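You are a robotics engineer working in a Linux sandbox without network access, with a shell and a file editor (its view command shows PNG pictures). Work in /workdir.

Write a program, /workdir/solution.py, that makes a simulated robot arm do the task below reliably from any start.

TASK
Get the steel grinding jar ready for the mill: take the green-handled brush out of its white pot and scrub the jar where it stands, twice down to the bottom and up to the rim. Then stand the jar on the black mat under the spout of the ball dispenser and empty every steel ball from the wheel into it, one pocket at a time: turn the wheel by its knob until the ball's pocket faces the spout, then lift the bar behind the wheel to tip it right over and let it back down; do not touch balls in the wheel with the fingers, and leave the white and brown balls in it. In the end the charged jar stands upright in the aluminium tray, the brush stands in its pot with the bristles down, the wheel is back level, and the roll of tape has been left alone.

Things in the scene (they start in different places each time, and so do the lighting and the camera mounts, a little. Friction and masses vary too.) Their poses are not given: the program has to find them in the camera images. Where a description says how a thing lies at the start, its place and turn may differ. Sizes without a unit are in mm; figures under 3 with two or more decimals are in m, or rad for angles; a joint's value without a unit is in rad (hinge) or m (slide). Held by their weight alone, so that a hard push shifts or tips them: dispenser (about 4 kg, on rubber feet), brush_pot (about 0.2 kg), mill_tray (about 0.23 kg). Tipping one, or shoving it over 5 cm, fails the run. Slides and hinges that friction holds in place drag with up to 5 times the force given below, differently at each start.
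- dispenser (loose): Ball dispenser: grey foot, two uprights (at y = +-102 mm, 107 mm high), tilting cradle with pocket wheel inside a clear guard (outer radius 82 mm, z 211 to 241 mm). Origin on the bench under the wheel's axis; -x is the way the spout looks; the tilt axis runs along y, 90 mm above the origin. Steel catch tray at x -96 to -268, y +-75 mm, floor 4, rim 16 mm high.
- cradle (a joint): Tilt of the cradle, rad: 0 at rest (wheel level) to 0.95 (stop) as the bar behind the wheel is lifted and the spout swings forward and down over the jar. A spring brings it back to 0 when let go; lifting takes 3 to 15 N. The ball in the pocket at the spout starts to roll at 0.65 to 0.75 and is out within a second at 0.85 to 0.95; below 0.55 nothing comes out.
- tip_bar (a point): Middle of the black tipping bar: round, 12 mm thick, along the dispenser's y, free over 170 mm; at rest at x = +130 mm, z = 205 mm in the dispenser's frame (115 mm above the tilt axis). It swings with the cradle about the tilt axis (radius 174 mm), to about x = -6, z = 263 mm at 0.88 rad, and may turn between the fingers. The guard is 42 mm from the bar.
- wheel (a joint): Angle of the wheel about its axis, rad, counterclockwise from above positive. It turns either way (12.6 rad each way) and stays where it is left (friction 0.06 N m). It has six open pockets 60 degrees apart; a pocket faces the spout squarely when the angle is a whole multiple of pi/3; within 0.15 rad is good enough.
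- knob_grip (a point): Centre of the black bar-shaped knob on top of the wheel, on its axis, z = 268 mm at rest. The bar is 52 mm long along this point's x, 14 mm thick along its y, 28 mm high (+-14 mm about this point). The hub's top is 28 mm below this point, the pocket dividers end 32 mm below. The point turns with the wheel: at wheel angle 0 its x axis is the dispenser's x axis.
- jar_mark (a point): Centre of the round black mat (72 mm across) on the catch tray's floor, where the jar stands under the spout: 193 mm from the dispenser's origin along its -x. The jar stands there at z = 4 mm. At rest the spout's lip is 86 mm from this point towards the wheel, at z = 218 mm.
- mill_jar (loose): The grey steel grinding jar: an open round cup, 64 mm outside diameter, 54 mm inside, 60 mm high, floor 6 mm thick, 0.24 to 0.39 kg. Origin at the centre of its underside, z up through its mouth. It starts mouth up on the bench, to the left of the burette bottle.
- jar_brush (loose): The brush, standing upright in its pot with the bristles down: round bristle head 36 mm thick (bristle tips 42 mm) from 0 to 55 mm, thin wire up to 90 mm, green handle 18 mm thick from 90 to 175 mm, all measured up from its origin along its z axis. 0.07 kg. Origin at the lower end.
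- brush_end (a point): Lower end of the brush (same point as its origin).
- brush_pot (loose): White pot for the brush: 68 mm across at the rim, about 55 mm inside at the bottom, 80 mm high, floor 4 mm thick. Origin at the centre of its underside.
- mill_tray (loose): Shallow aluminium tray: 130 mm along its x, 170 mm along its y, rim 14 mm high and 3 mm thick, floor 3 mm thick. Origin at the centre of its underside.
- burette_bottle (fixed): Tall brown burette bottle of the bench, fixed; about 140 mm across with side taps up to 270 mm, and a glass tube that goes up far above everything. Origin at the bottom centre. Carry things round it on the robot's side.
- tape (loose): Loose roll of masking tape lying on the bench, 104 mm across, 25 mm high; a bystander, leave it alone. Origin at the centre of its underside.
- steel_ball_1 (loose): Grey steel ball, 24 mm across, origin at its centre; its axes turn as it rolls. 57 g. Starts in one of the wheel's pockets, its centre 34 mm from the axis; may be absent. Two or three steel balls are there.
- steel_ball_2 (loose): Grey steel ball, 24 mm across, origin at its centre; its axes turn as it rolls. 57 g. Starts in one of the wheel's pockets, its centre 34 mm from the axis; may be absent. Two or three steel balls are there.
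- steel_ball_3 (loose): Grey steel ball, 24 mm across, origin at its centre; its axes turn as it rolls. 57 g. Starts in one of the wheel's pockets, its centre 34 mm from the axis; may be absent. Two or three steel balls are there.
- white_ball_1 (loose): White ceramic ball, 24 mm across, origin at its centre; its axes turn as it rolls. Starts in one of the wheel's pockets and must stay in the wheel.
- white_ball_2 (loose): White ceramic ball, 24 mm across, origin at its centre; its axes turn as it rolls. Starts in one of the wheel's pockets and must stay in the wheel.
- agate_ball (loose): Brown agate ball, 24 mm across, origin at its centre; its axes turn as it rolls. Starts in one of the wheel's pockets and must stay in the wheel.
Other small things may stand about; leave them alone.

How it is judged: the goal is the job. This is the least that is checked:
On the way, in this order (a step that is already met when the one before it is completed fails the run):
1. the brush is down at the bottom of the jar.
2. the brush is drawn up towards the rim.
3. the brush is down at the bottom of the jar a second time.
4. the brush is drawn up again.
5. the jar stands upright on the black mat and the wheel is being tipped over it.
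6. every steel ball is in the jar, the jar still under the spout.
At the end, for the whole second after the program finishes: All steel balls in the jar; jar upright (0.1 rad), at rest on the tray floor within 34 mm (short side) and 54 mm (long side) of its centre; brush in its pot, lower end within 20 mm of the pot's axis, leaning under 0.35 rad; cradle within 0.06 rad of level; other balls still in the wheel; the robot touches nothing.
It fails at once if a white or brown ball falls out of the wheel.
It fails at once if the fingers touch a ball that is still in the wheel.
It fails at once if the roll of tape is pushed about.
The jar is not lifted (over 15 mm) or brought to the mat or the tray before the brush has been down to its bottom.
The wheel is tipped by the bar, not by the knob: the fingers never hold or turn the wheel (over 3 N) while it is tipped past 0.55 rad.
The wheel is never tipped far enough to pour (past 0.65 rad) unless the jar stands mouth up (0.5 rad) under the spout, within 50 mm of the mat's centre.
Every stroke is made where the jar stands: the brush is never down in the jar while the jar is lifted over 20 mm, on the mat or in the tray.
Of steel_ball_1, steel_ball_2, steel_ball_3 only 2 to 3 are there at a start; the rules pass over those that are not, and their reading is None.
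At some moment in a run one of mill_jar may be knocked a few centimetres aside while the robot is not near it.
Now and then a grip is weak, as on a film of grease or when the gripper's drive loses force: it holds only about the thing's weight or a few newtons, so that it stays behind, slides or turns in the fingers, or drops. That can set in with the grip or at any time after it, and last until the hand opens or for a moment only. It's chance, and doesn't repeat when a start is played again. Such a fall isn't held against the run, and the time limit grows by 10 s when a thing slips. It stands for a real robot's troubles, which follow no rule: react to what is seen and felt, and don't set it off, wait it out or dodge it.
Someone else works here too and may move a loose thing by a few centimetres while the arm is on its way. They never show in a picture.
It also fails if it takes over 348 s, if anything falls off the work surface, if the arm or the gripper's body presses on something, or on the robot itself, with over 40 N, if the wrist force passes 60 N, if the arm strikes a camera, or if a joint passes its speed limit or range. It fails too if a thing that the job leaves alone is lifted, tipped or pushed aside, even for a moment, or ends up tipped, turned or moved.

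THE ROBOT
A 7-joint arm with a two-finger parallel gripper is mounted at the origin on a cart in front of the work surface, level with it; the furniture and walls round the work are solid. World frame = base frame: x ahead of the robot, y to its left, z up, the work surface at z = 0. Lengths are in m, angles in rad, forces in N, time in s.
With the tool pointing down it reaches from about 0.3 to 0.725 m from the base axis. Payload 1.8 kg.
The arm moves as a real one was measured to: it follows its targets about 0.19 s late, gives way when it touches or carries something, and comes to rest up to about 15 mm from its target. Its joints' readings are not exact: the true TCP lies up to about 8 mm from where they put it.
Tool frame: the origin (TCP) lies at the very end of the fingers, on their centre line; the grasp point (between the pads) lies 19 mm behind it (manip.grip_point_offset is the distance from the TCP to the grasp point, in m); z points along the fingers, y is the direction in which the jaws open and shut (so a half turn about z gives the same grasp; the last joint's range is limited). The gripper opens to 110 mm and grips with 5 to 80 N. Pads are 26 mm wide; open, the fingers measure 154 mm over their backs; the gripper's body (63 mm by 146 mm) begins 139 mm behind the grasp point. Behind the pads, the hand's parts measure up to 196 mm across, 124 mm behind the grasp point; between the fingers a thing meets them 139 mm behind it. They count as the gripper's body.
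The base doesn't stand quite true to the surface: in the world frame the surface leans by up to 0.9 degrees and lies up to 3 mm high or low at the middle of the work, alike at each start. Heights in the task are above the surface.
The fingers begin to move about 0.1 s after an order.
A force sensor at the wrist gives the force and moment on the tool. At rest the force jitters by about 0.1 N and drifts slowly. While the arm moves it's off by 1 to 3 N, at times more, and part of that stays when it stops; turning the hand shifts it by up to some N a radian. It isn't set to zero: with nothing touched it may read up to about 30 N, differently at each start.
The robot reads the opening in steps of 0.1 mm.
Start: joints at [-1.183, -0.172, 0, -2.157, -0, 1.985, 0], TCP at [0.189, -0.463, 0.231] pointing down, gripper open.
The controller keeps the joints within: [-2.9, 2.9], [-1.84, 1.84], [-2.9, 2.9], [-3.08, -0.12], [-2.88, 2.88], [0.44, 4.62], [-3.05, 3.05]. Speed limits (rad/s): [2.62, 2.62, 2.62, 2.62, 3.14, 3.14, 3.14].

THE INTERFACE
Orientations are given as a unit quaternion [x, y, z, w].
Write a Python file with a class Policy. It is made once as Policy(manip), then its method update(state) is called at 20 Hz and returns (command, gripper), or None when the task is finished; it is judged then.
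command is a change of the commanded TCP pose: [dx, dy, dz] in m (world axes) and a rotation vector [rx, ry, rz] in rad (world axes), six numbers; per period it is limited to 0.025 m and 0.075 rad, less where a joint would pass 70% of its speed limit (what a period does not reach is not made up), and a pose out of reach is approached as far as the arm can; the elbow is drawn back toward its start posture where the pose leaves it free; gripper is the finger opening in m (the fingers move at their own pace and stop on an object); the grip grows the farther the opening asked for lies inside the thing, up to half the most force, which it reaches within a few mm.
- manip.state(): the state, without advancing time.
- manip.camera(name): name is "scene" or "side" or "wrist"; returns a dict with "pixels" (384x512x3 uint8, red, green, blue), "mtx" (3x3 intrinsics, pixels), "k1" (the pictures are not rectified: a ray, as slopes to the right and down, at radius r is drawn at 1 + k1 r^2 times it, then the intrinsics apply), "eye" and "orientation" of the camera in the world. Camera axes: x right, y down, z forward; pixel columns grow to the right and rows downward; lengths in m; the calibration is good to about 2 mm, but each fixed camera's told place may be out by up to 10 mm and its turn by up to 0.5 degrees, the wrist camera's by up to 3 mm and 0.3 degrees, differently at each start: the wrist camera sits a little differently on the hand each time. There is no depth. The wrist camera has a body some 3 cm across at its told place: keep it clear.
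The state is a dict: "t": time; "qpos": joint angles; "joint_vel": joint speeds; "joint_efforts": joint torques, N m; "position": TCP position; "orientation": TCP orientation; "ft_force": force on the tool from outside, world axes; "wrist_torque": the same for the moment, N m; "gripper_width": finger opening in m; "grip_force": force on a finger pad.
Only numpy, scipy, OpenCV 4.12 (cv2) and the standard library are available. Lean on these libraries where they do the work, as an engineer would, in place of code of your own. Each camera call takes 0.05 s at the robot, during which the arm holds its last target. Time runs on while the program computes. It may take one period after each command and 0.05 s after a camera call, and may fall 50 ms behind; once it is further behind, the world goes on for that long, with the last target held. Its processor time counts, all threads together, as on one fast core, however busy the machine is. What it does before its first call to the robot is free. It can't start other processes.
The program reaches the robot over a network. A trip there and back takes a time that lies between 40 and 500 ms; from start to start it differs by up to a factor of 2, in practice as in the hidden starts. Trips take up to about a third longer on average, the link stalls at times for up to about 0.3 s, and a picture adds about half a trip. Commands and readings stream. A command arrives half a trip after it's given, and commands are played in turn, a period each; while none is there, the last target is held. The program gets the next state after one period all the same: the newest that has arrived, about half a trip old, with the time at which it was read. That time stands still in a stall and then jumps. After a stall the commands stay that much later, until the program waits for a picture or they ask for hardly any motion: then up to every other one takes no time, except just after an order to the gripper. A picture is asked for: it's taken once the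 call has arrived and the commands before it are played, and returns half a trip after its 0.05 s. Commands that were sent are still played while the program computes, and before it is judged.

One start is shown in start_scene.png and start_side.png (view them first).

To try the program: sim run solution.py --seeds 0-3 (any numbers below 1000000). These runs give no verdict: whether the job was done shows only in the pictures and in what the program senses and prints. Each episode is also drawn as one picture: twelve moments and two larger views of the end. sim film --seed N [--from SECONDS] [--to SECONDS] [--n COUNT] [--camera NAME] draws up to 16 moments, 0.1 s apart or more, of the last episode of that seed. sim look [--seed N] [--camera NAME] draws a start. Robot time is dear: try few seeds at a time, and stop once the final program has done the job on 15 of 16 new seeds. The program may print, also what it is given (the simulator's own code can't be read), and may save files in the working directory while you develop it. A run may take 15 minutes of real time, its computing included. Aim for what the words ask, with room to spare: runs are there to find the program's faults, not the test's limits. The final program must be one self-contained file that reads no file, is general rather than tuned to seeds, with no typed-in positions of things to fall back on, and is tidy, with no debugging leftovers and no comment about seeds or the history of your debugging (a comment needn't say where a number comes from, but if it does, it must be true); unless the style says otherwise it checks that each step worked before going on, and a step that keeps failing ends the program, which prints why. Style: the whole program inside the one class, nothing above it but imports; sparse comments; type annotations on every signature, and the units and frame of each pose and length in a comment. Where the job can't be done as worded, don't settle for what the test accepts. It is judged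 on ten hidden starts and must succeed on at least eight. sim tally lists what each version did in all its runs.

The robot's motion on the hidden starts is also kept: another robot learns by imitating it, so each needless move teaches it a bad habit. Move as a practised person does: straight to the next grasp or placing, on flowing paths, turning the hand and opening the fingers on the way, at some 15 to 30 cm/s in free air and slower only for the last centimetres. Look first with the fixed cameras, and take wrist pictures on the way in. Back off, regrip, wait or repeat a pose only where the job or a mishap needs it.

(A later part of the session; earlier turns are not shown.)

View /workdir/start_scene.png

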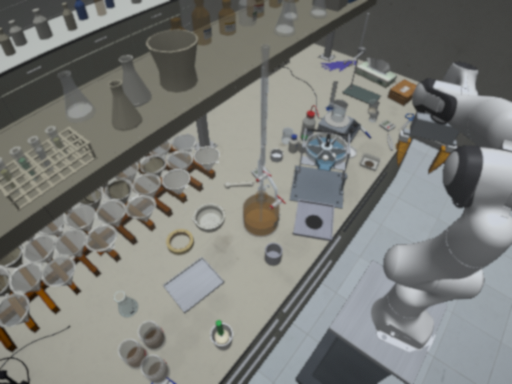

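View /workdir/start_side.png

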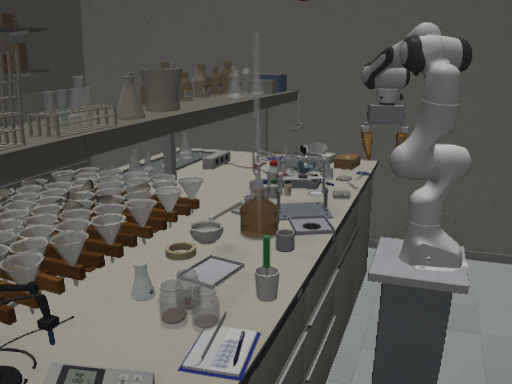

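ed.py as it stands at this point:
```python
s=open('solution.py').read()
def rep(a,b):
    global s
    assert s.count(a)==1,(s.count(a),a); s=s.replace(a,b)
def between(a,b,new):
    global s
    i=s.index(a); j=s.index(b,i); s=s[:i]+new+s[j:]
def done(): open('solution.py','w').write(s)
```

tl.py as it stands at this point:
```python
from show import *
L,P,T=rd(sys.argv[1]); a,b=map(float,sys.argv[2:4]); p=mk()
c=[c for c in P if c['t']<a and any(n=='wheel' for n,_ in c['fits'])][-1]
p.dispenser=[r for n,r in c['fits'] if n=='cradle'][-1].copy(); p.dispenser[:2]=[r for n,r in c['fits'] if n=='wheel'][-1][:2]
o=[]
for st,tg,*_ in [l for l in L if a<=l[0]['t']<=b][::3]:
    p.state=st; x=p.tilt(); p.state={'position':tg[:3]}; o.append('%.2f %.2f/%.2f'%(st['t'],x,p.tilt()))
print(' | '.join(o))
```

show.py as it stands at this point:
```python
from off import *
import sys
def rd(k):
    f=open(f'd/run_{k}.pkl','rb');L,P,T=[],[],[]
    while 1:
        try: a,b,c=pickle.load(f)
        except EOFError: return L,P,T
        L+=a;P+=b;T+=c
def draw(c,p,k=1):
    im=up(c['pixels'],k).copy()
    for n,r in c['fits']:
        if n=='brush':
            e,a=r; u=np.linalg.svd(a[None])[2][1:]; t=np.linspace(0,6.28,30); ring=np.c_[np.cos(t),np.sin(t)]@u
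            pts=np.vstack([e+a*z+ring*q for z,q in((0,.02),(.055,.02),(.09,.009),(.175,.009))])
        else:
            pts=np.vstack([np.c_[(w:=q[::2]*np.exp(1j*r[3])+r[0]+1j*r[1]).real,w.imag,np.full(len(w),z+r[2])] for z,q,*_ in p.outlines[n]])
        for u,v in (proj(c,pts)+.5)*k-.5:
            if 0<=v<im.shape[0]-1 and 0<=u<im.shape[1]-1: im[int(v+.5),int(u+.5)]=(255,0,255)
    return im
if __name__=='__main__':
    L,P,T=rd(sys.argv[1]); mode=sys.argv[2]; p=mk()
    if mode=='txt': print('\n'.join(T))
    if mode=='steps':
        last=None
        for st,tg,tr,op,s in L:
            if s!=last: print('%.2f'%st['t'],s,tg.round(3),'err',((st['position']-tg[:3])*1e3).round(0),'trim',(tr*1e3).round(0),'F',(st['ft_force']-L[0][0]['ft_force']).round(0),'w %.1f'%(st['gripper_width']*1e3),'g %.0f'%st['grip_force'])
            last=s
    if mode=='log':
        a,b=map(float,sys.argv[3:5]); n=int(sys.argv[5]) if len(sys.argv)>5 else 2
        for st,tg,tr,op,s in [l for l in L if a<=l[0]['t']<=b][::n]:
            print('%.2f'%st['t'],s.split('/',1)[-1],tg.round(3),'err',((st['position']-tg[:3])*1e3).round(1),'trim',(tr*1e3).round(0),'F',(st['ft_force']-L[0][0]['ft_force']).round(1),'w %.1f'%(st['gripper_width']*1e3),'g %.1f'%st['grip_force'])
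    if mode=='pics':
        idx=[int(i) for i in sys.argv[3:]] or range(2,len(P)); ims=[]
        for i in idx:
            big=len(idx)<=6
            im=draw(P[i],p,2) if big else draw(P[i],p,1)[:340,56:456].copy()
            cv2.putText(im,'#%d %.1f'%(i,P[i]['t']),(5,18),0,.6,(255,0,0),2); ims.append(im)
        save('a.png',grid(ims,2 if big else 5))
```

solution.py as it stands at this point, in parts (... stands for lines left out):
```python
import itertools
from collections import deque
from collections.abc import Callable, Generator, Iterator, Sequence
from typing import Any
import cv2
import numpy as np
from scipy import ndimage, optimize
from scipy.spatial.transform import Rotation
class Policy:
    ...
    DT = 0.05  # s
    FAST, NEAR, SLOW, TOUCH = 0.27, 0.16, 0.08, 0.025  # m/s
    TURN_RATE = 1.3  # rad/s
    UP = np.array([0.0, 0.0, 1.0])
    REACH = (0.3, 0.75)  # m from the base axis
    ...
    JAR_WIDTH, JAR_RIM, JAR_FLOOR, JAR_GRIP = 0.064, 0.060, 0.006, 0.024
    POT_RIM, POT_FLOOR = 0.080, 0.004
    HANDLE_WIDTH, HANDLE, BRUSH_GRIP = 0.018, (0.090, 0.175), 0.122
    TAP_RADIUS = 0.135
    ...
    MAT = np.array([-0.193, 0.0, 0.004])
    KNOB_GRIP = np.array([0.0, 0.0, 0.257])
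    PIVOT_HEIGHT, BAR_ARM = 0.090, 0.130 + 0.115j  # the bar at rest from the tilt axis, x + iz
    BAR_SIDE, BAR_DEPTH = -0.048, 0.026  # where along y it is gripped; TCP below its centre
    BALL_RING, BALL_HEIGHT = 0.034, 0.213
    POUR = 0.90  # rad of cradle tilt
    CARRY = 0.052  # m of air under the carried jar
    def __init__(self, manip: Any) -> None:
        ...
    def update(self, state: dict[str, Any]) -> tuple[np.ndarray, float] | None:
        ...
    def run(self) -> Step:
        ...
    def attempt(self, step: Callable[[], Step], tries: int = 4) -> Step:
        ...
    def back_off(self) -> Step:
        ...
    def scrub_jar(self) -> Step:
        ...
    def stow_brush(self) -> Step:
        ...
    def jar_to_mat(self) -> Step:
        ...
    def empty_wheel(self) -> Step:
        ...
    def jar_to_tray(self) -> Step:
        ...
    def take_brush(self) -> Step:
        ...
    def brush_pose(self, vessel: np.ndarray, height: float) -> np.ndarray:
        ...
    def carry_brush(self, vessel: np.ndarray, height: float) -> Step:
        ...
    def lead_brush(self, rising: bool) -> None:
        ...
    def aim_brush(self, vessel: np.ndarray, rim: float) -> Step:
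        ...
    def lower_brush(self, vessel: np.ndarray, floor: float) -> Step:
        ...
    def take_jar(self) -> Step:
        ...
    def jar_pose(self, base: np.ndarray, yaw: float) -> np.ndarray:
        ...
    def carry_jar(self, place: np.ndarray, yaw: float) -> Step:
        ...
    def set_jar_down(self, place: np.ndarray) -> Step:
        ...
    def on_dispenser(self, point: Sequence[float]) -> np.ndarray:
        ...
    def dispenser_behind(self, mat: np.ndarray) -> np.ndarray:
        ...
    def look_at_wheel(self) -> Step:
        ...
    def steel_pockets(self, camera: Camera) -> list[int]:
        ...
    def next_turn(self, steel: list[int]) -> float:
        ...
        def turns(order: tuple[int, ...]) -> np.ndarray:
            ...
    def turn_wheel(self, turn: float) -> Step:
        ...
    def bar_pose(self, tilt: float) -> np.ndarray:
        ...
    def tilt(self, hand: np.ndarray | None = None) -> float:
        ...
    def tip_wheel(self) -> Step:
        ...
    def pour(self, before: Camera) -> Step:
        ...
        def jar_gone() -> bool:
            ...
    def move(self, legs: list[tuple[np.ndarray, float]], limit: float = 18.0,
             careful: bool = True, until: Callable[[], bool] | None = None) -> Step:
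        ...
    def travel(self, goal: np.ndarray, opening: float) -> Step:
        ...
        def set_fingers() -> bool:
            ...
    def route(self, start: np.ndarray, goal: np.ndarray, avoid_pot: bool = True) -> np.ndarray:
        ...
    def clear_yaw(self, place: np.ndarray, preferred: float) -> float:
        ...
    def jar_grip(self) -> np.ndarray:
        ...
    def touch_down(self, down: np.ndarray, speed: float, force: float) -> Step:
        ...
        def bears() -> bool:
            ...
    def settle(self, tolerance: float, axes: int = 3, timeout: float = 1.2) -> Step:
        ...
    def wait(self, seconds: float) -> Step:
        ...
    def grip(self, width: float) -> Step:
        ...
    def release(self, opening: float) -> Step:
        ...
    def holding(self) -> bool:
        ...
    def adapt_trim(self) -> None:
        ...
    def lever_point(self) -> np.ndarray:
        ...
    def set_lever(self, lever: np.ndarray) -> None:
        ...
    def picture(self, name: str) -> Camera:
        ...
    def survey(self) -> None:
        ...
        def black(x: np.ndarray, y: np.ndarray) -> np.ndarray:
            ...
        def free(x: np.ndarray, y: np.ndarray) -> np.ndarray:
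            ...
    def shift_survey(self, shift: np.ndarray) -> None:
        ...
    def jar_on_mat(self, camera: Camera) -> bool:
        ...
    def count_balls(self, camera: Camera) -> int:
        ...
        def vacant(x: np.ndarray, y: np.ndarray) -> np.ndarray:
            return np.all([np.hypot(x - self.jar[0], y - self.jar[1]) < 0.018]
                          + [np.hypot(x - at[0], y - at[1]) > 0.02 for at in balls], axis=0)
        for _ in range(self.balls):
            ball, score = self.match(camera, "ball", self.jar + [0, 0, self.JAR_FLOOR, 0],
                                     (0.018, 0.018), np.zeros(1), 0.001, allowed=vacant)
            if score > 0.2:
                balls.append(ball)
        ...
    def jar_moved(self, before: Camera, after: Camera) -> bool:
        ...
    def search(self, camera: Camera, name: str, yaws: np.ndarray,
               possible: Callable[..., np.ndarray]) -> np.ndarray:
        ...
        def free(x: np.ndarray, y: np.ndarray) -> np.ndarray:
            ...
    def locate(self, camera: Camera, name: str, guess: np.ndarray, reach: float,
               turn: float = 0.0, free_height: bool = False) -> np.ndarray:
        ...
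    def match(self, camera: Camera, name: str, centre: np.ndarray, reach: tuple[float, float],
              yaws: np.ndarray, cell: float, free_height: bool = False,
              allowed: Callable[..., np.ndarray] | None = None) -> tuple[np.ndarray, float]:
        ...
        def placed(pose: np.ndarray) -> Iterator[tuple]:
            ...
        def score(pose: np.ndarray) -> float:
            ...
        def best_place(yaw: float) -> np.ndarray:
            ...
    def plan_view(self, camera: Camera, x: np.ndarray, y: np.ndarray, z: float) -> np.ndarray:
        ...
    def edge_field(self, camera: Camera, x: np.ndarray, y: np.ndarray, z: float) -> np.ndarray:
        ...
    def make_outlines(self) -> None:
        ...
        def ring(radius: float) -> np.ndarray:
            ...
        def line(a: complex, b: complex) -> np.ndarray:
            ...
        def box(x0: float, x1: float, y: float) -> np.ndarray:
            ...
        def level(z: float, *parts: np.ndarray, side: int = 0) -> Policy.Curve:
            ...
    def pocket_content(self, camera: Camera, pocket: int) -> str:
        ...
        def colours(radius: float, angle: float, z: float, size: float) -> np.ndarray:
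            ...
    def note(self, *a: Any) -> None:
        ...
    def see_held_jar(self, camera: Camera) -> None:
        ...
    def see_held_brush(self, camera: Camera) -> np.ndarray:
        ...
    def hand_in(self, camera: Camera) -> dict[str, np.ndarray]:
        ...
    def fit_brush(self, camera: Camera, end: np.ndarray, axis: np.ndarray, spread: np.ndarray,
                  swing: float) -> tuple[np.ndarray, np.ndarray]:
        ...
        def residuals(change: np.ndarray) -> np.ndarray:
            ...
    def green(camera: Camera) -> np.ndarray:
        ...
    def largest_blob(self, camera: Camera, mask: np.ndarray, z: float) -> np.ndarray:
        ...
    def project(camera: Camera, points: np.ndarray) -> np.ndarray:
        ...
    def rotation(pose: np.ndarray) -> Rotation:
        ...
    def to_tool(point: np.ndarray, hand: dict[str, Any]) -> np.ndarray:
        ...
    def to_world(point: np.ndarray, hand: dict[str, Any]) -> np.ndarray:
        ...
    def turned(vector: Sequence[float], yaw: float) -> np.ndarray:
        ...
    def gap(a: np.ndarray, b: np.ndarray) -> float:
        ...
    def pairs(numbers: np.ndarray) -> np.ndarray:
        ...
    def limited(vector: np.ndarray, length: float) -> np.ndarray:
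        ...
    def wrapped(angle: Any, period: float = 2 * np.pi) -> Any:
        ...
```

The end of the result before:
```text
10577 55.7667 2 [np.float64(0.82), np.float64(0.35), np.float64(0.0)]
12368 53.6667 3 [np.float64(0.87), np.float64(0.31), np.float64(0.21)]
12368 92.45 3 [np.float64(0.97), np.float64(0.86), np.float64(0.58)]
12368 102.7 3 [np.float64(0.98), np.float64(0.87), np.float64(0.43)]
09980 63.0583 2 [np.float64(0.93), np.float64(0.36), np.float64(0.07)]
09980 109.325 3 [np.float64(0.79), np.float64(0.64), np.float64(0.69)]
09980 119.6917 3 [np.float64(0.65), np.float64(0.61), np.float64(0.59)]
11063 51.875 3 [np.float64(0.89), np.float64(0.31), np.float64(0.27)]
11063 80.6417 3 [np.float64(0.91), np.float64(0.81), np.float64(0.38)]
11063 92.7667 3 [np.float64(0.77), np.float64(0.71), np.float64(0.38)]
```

```bash
cd /workdir; sed -i 's/            if score > 0.2:\n                balls/X/' solution.py; python3 - <<'E'
from ed import *
rep('''            if score > 0.2:
                balls.append(ball)''','''            if score > 0.45:
                balls.append(ball)''')
done()
E
cat > summ.py <<'E'
from show import *
import itertools
p=mk(); ims=[]
for k in sys.argv[1:]:
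    L,P,T=rd(k); o=[]
    # grips: slips and weak force
    for held,g in itertools.groupby(L,key=lambda l:l[3]==0):
        g=list(g)
        if held and len(g)>15:
            w=np.array([l[0]['gripper_width'] for l in g[14:]])*1e3; f=np.array([l[0]['grip_force'] for l in g[14:]])
            if np.ptp(w)>2.9 or f.min()<30: o.append('%s@%.0f w%.0f-%.0f f%.0f(%d)'%(g[0][4].split('/')[-2],g[0][0]['t'],w.min(),w.max(),f.min(),(f<30).sum()))
    lo={}
    for t in T:
        if 'score' in t and 'wrist' in t:
            n=t.split('wrist ')[1].split(' [')[0]; 
            if n in('pot','cradle','wheel','tray','catch tray'): lo.setdefault(n,[]).append(float(t.split('score ')[1][:4]))
    off=[]
    for c in P:
        ns=[n for n,_ in c['fits']]
        if ns[-2:]==['catch tray','jar']: off.append((p.turned(c['fits'][-1][1][:3]-c['fits'][-2][1][:3],-c['fits'][-2][1][3])[:2]*1e3).round().astype(int).tolist())
    over=[]
    print(k,'weak',o,'| min',{n:min(v) for n,v in lo.items()},'| onmat',off,'| changed',[t.split()[2] for t in T if 'changed' in t])
    W=[c for c in P if c['name']=='wrist']
    wh=[c for c in W if any(n=='wheel' for n,_ in c['fits'])]
    pot=[c for c in W if any(n=='pot' for n,_ in c['fits'])]
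    for c in (pot[-1],(wh or W)[0],(wh or W)[-1],W[-3],W[-1]):
        im=c['pixels'][50:290,90:400].copy(); cv2.putText(im,'%s %.1f'%(k,c['t']),(5,18),0,.5,(255,0,0),2); ims.append(im)
save('a.png',grid(ims,5))
E
cat > go.sh <<'E'
sim run ${2:-dev.py} --seeds $1 | grep -v drawn | sed 's/peaks (forces smoothed over 0.04 s; joint_speed as a share of its limit)://; /printed:/d; s/ of it while the program computed//' | tee last.txt
python3 summ.py $(grep key last.txt | awk '{print $2}')
E
bash go.sh 4-9
```

View /workdir/a.png

```text
seed 4: ran (81.32 s, 1.18 s)
   {'wrist_N': 7.43, 'joint_speed': 0.44}
    key 11608
    Finished: the jar is in the tray with 2 of 2 balls seen.
seed 5: ran (106.0 s, 1.58 s)
   {'wrist_N': 10.24, 'joint_speed': 0.44}; upsets: ['mill_jar knocked at 32.1 s']
    key 11269
    33.7 s, the jar is off the mat
    Finished: the jar is in the tray with 3 of 3 balls seen.
seed 6: ran (98.47 s, 1.58 s)
   {'wrist_N': 21.56, 'joint_speed': 0.45}; upsets: ['mill_jar knocked at 9.2 s']
    key 12416
    10.9 s, scrub_jar: it came down on something too high
    69.6 s, empty_wheel: the knob hides a pocket
    80.1 s, empty_wheel: the knob hides a pocket
    81.9 s, empty_wheel: the knob hides a pocket
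    Finished: the jar is in the tray with 3 of 3 balls seen.
seed 7: ran (91.15 s, 1.44 s)
   {'wrist_N': 7.53, 'joint_speed': 0.44}; upsets: ['mill_jar knocked at 15.3 s']
    key 09153
    Finished: the jar is in the tray with 3 of 3 balls seen.
seed 8: stopped at 150.95 s: the program stopped with an error, or used up its computing time (150.95 s, 2.41 s)
   {'wrist_N': 18.94, 'joint_speed': 0.44}; upsets: ['mill_jar knocked at 31.1 s']
    Traceback (most recent call last):
      File "/workdir/dev.py", line 29, in update
        pickle.dump((s.log[s.nl:],s.manip.pics[s.np_:],s.txt[s.nt:]),s.f); s.f.flush(); s.nl,s.np_,s.nt=len(s.log),len(s.manip.pics),len(s.txt)
        ~~~~~~~~~~~^^^^^^^^^^^^^^^^^^^^^^^^^^^^^^^^^^^^^^^^^^^^^^^^^^^^^^
    OSError: [Errno 27] File too large
    key 09277
    38.4 s, the jar is off the mat
    82.1 s, empty_wheel: the knob hides a pocket
    83.8 s, empty_wheel: the knob hides a pocket
seed 9: stopped at 153.13 s: the program stopped with an error, or used up its computing time (153.13 s, 2.34 s)
   {'wrist_N': 15.56, 'joint_speed': 0.45}; upsets: ['mill_jar was moved 22 mm at 10.1 s', 'mill_jar knocked at 49.1 s']
    Traceback (most recent call last):
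      File "/workdir/dev.py", line 29, in update
        pickle.dump((s.log[s.nl:],s.manip.pics[s.np_:],s.txt[s.nt:]),s.f); s.f.flush(); s.nl,s.np_,s.nt=len(s.log),len(s.manip.pics),len(s.txt)
        ~~~~~~~~~~~^^^^^^^^^^^^^^^^^^^^^^^^^^^^^^^^^^^^^^^^^^^^^^^^^^^^^^
    OSError: [Errno 27] File too large
    key 10050
    10.2 s, scrub_jar: it came down on something too high
    53.2 s, the jar is off the mat
    70.0 s, empty_wheel: the fingers closed to 2 mm
6 run
11608 weak [] | min {'pot': 0.36, 'catch tray': 0.36, 'cradle': 0.49, 'wheel': 0.86, 'tray': 0.32} | onmat [[-1, 4], [-3, 7]] | changed ['0', '0']
11269 weak [] | min {'pot': 0.33, 'catch tray': 0.34, 'cradle': 0.5, 'wheel': 0.77, 'tray': 0.35} | onmat [[-17, -1], [1, 2], [0, 3], [0, 3], [-1, 6]] | changed ['0', '0', '0', '0']
12416 weak [] | min {'pot': 0.39, 'catch tray': 0.36, 'cradle': 0.52, 'wheel': 0.86, 'tray': 0.33} | onmat [[2, 5], [0, 0], [-3, 4]] | changed ['0', '0', '0']
09153 weak [] | min {'pot': 0.37, 'catch tray': 0.37, 'cradle': 0.49, 'wheel': 0.82, 'tray': 0.34} | onmat [[1, 7], [0, 7], [-2, 7]] | changed ['0', '0', '0']
Traceback (most recent call last):
  File "/workdir/summ.py", line 5, in <module>
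    L,P,T=rd(k); o=[]
          ~~^^^
  File "/workdir/show.py", line 6, in rd
    try: a,b,c=pickle.load(f)
               ~~~~~~~~~~~^^^
_pickle.UnpicklingError: pickle data was truncated
```

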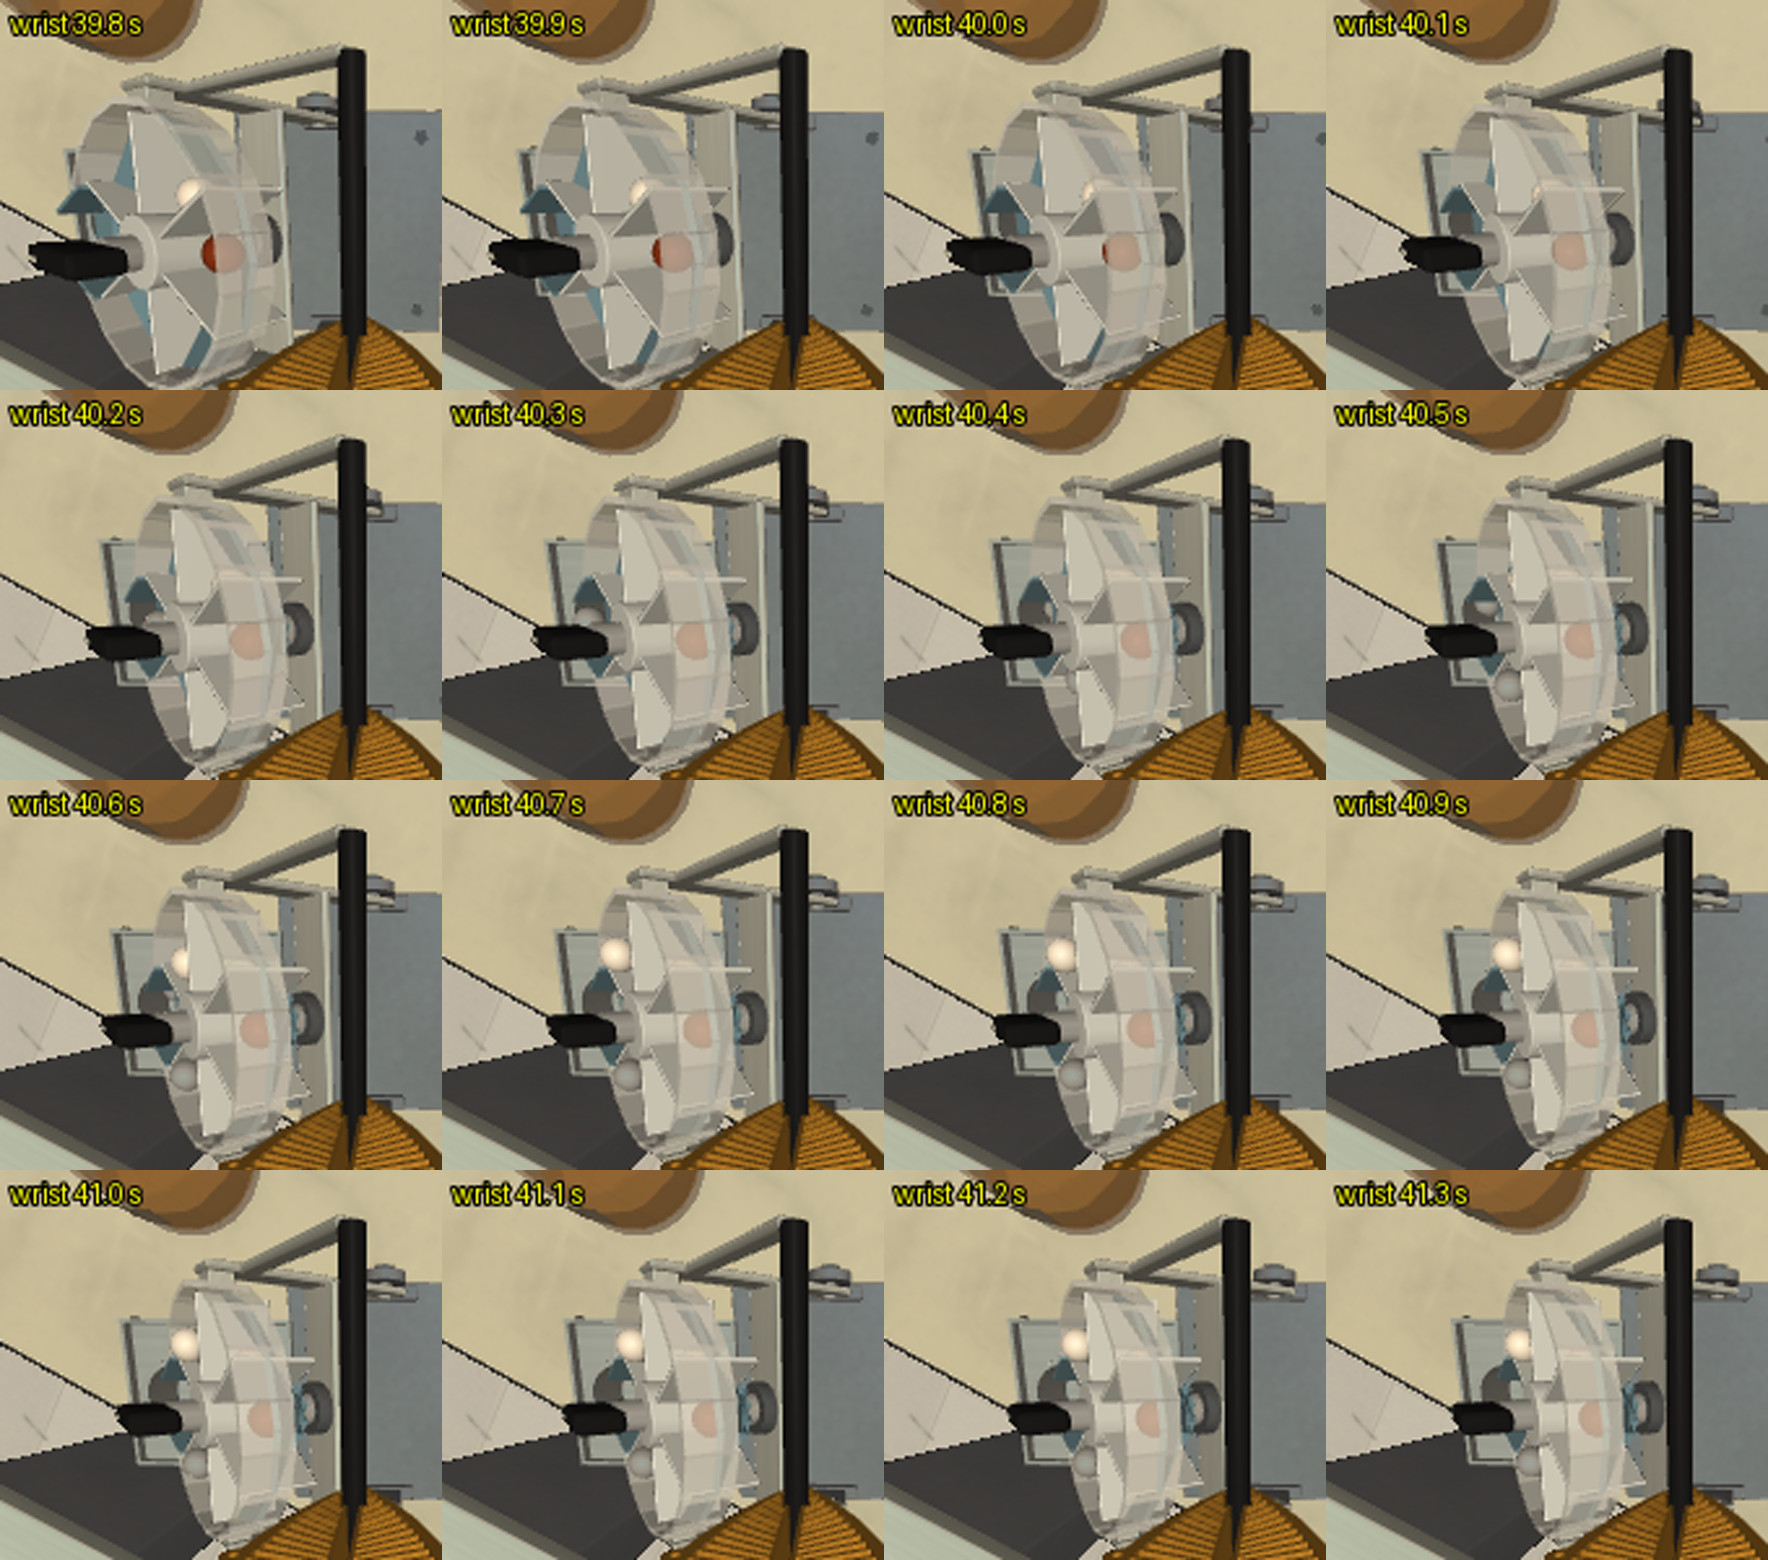

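```bash
cd /workdir; sed -i 's/except EOFError/except (EOFError,pickle.UnpicklingError)/' show.py
python3 - <<'E'
s=open('dev.py').read()
s=s.replace("s.manip.pics[s.np_:],","[{k:v for k,v in c.items() if k!='layers'} for c in s.manip.pics[s.np_:] if len(s.manip.pics)<75],")
open('dev.py','w').write(s)
E
for k in 09277 10050; do python3 show.py $k steps | grep -E "grip|pour/move" | awk '$1>38{printf "%s %s w%s; ",$1,$2,$(NF-2)}' | sed 's/empty_wheel\///g'; echo; python3 tl.py $k 121 135; done; python3 show.py 10050 log 68.5 70.5 3
python3 -c "
from show import *
p=mk(); ims=[]
for k,ts in (('12416',(69.6,80.1,81.9)),('09277',(82.1,100,120,135)),('10050',(66,72,100,120,135))):
    L,P,T=rd(k)
    for t in ts:
        c=min([c for c in P if any(n=='wheel' for n,_ in c['fits'])],key=lambda c:abs(c['t']-t)); im=up(c['pixels'][20:220,100:400],1.5); cv2.putText(im,'%s %.1f'%(k,c['t']),(5,18),0,.6,(255,0,0),2); ims.append(im)
        p.dispenser=[r for n,r in c['fits'] if n=='cradle'][-1]; print(k,p.turned(c['eye']-p.dispenser[:3],-p.dispenser[3]))
save('a.png',grid(ims,4))" | grep -v "^   "
```

View /workdir/a.png

```text
43.01 jar_to_mat/take_jar/grip w100.0; 52.61 tip_wheel/grip w42.0; 53.06 tip_wheel/pour/move w6.0; 61.82 turn_wheel/grip w42.1; 69.87 turn_wheel/grip w42.0; 75.72 tip_wheel/grip w42.0; 76.27 tip_wheel/pour/move w6.0; 88.05 tip_wheel/grip w42.0; 88.54 tip_wheel/pour/move w5.3; 97.21 tip_wheel/grip w42.0; 97.71 tip_wheel/pour/move w5.5; 105.56 tip_wheel/grip w42.0; 106.06 tip_wheel/pour/move w5.2; 114.11 tip_wheel/grip w42.0; 114.61 tip_wheel/pour/move w5.3; 123.08 tip_wheel/grip w42.0; 123.57 tip_wheel/pour/move w5.5; 131.55 tip_wheel/grip w42.0; 132.09 tip_wheel/pour/move w5.3; 140.14 tip_wheel/grip w42.0; 140.64 tip_wheel/pour/move w5.5; 148.97 tip_wheel/grip w42.0; 
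121.41 0.87/0.85 | 121.58 0.87/0.75 | 121.72 0.87/0.60 | 121.87 0.83/0.44 | 122.02 0.72/0.32 | 122.17 0.57/0.24 | 122.32 0.41/0.17 | 122.47 0.29/0.11 | 122.61 0.21/0.05 | 122.77 0.13/0.02 | 122.91 0.07/0.00 | 123.08 0.03/0.00 | 123.22 0.01/0.00 | 123.38 0.01/0.00 | 123.52 0.00/0.00 | 123.66 0.00/0.04 | 123.83 0.00/0.14 | 123.97 0.00/0.28 | 124.12 0.03/0.41 | 124.28 0.11/0.55 | 124.62 0.38/0.69 | 124.78 0.43/0.83 | 124.92 0.51/0.93 | 125.08 0.63/0.97 | 125.22 0.74/0.97 | 125.38 0.83/0.97 | 125.53 0.87/0.97 | 125.67 0.88/0.97 | 125.83 0.88/0.95 | 125.97 0.88/0.87 | 126.13 0.88/0.74 | 126.28 0.86/0.60 | 126.42 0.79/0.46 | 126.58 0.67/0.33 | 126.72 0.54/0.21 | 126.88 0.39/0.12 | 127.03 0.27/0.05 | 127.18 0.16/0.01 | 127.32 0.09/-0.00 | 127.47 0.03/-0.00 | 127.62 0.00/-0.00 | 127.77 -0.00/-0.00 | 127.93 -0.00/0.05 | 128.08 -0.01/0.15 | 128.23 0.00/0.26 | 128.38 0.07/0.35 | 128.53 0.19/0.46 | 128.68 0.31/0.61 | 128.83 0.39/0.75 | 128.98 0.50/0.84 | 129.13 0.65/0.87 | 129.80 0.87/0.84 | 129.95 0.87/0.75 | 130.04 0.87/0.60 | 130.24 0.82/0.44 | 130.40 0.75/0.32 | 130.54 0.65/0.24 | 130.70 0.50/0.17 | 130.85 0.36/0.11 | 131.00 0.26/0.05 | 131.15 0.17/0.02 | 131.30 0.10/0.00 | 131.45 0.05/0.00 | 131.59 0.01/0.00 | 131.75 0.00/0.00 | 131.89 0.00/0.00 | 132.05 -0.00/0.00 | 132.18 -0.00/0.04 | 132.35 -0.00/0.14 | 132.50 -0.00/0.28 | 132.64 0.00/0.42 | 132.80 0.05/0.55 | 133.25 0.38/0.69 | 133.40 0.44/0.83 | 133.55 0.52/0.93 | 133.69 0.63/0.97 | 133.85 0.76/0.97 | 133.99 0.83/0.97 | 134.14 0.87/0.97 | 134.30 0.87/0.97 | 134.45 0.87/0.95 | 134.59 0.87/0.87 | 134.74 0.87/0.74 | 134.90 0.86/0.60
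39.35 tip_wheel/grip w42.0; 39.79 tip_wheel/pour/move w8.6; 47.37 tip_wheel/grip w42.0; 47.77 tip_wheel/pour/move w8.6; 57.86 jar_to_mat/take_jar/grip w100.0; 69.59 turn_wheel/grip w42.0; 75.84 tip_wheel/grip w42.0; 76.24 tip_wheel/pour/move w8.6; 83.88 tip_wheel/grip w42.0; 84.28 tip_wheel/pour/move w8.6; 91.92 tip_wheel/grip w42.0; 92.37 tip_wheel/pour/move w8.6; 100.09 tip_wheel/grip w42.0; 100.53 tip_wheel/pour/move w8.6; 108.22 tip_wheel/grip w42.0; 108.62 tip_wheel/pour/move w8.6; 116.53 tip_wheel/grip w42.0; 116.94 tip_wheel/pour/move w8.6; 124.67 tip_wheel/grip w42.0; 125.12 tip_wheel/pour/move w8.6; 133.62 turn_wheel/grip w42.0; 140.03 tip_wheel/grip w42.0; 140.47 tip_wheel/pour/move w8.6; 147.68 turn_wheel/grip w42.0; 
121.04 0.02/0.00 | 121.19 0.01/0.05 | 121.34 0.01/0.15 | 121.50 0.04/0.26 | 121.65 0.14/0.36 | 121.79 0.25/0.48 | 121.95 0.34/0.63 | 122.10 0.42/0.77 | 122.24 0.54/0.85 | 122.40 0.69/0.87 | 123.07 0.86/0.82 | 123.22 0.86/0.71 | 123.38 0.84/0.54 | 123.53 0.76/0.39 | 123.67 0.61/0.29 | 123.82 0.45/0.22 | 123.97 0.31/0.15 | 124.12 0.23/0.09 | 124.28 0.15/0.04 | 124.42 0.09/0.01 | 124.58 0.04/0.00 | 124.72 0.02/0.00 | 124.87 0.01/0.00 | 125.02 0.01/0.00 | 125.17 0.01/0.02 | 125.33 0.01/0.10 | 125.47 0.02/0.23 | 125.62 0.03/0.37 | 125.77 0.10/0.51 | 126.01 0.30/0.65 | 126.23 0.42/0.78 | 126.38 0.45/0.90 | 126.53 0.51/0.96 | 126.69 0.64/0.97 | 126.83 0.76/0.97 | 126.99 0.84/0.98 | 127.14 0.87/0.99 | 127.29 0.87/0.99 | 127.43 0.88/0.97 | 127.58 0.89/0.89 | 127.73 0.89/0.76 | 127.89 0.89/0.62 | 128.04 0.85/0.48 | 128.18 0.76/0.34 | 128.34 0.63/0.22 | 128.48 0.51/0.13 | 128.63 0.37/0.06 | 128.79 0.24/0.02 | 128.93 0.14/0.00 | 129.09 0.05/0.00 | 129.24 0.01/0.00 | 129.38 0.01/0.00 | 129.45 0.01/0.05 | 129.69 0.00/0.15 | 129.83 0.00/0.26 | 129.98 0.04/0.36 | 130.14 0.14/0.48 | 130.28 0.25/0.63 | 130.44 0.34/0.78 | 130.59 0.42/0.85 | 130.73 0.54/0.87 | 130.88 0.68/0.87 | 131.32 0.86/0.87 | 131.45 0.86/0.86 | 131.61 0.86/0.86 | 131.77 0.87/0.86 | 131.90 0.88/0.86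 | 132.06 0.88/0.85 | 132.22 0.89/0.85 | 132.36 0.89/0.85 | 132.52 0.89/0.85 | 132.66 0.88/0.85 | 132.81 0.88/0.85 | 132.96 0.88/0.85 | 133.10 0.86/0.85 | 133.27 0.84/0.85 | 133.40 0.83/0.85 | 133.57 0.83/0.85 | 133.71 0.83/0.85 | 133.86 0.83/0.85 | 134.02 0.83/0.85 | 134.17 0.83/0.85 | 134.31 0.83/0.85 | 134.46 0.83/0.85 | 134.61 0.83/0.85 | 134.76 0.83/0.85 | 134.91 0.84/0.85
68.54 turn_wheel/settle [ 0.499 -0.348  0.256 -2.093  0.   ] err [-2.4  1.6 29. ] trim [ 2. -1.  0.] F [-3.6  2.2 14.1] w 42.0 g 7.1
68.69 turn_wheel/settle [ 0.499 -0.348  0.256 -2.093  0.   ] err [-2.3  1.6 28.9] trim [ 2. -2.  0.] F [-4.   2.5 14.7] w 42.0 g 7.4
68.85 turn_wheel/settle [ 0.499 -0.348  0.256 -2.093  0.   ] err [-2.3  1.5 28.9] trim [ 3. -2.  0.] F [-4.   2.5 14.7] w 42.0 g 7.4
68.99 turn_wheel/settle [ 0.499 -0.348  0.256 -2.093  0.   ] err [-2.3  1.5 28.9] trim [ 3. -3.  0.] F [-3.9  2.5 14.6] w 42.0 g 7.4
69.15 turn_wheel/settle [ 0.499 -0.348  0.256 -2.093  0.   ] err [-2.3  1.5 28.9] trim [ 4. -3.  0.] F [-3.9  2.4 14.6] w 42.0 g 7.4
69.30 turn_wheel/settle [ 0.499 -0.348  0.256 -2.093  0.   ] err [-2.3  1.6 28.9] trim [ 4. -3.  0.] F [-4.1  2.2 14.6] w 42.0 g 7.4
69.44 turn_wheel/settle [ 0.499 -0.348  0.256 -2.093  0.   ] err [-2.3  1.6 28.9] trim [ 5. -4.  0.] F [-4.3  2.2 14.6] w 42.0 g 7.4
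69.59 turn_wheel/grip [ 0.499 -0.348  0.256 -2.093  0.   ] err [-2.2  1.6 28.9] trim [ 5. -4.  0.] F [-4.3  2.2 14.6] w 42.0 g 7.4
69.75 turn_wheel/grip [ 0.499 -0.348  0.256 -2.093  0.   ] err [-2.2  1.6 28.9] trim [ 5. -4.  0.] F [-4.4  2.2 14.6] w 42.0 g 7.4
69.89 turn_wheel/grip [ 0.499 -0.348  0.256 -2.093  0.   ] err [ 0.4  0.3 29.5] trim [ 5. -4.  0.] F [ 0.5 -0.2 12.4] w 30.4 g 6.1
70.04 turn_wheel/grip [ 0.499 -0.348  0.256 -2.093  0.   ] err [ 6.4 -3.3 30. ] trim [ 5. -4.  0.] F [-0.7 -0.2 14. ] w 1.7 g 7.0
70.19 release [ 0.506 -0.351  0.286 -2.093  0.   ] err [ 0.2 -0.2  0. ] trim [-0. -0.  0.] F [-1.1  0.  14.2] w 0.5 g 7.2
70.34 release [ 0.506 -0.351  0.286 -2.093  0.   ] err [ 0.3 -0.1  0. ] trim [-0. -0.  0.] F [-1.  -0.1 14. ] w 0.5 g 7.2
70.50 release [ 0.506 -0.351  0.286 -2.093  0.   ] err [ 1.  -0.4  2.1] trim [-1. -0.  0.] F [-0.6 -0.8  0.1] w 23.4 g 0.0
12416 [0.0234 0.0097 0.5312]
12416 [0.0244 0.0033 0.5379]
12416 [0.027  0.003  0.5339]
09277 [0.0247 0.0035 0.5376]
09277 [0.0226 0.0024 0.5351]
09277 [0.0168 0.0011 0.5345]
09277 [0.0227 0.0022 0.5344]
10050 [-0.0204  0.0142  0.532 ]
10050 [0.0207 0.0049 0.5301]
10050 [0.0267 0.0025 0.5382]
10050 [0.034  0.0042 0.5381]
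10050 [0.0162 0.0042 0.5306]
```

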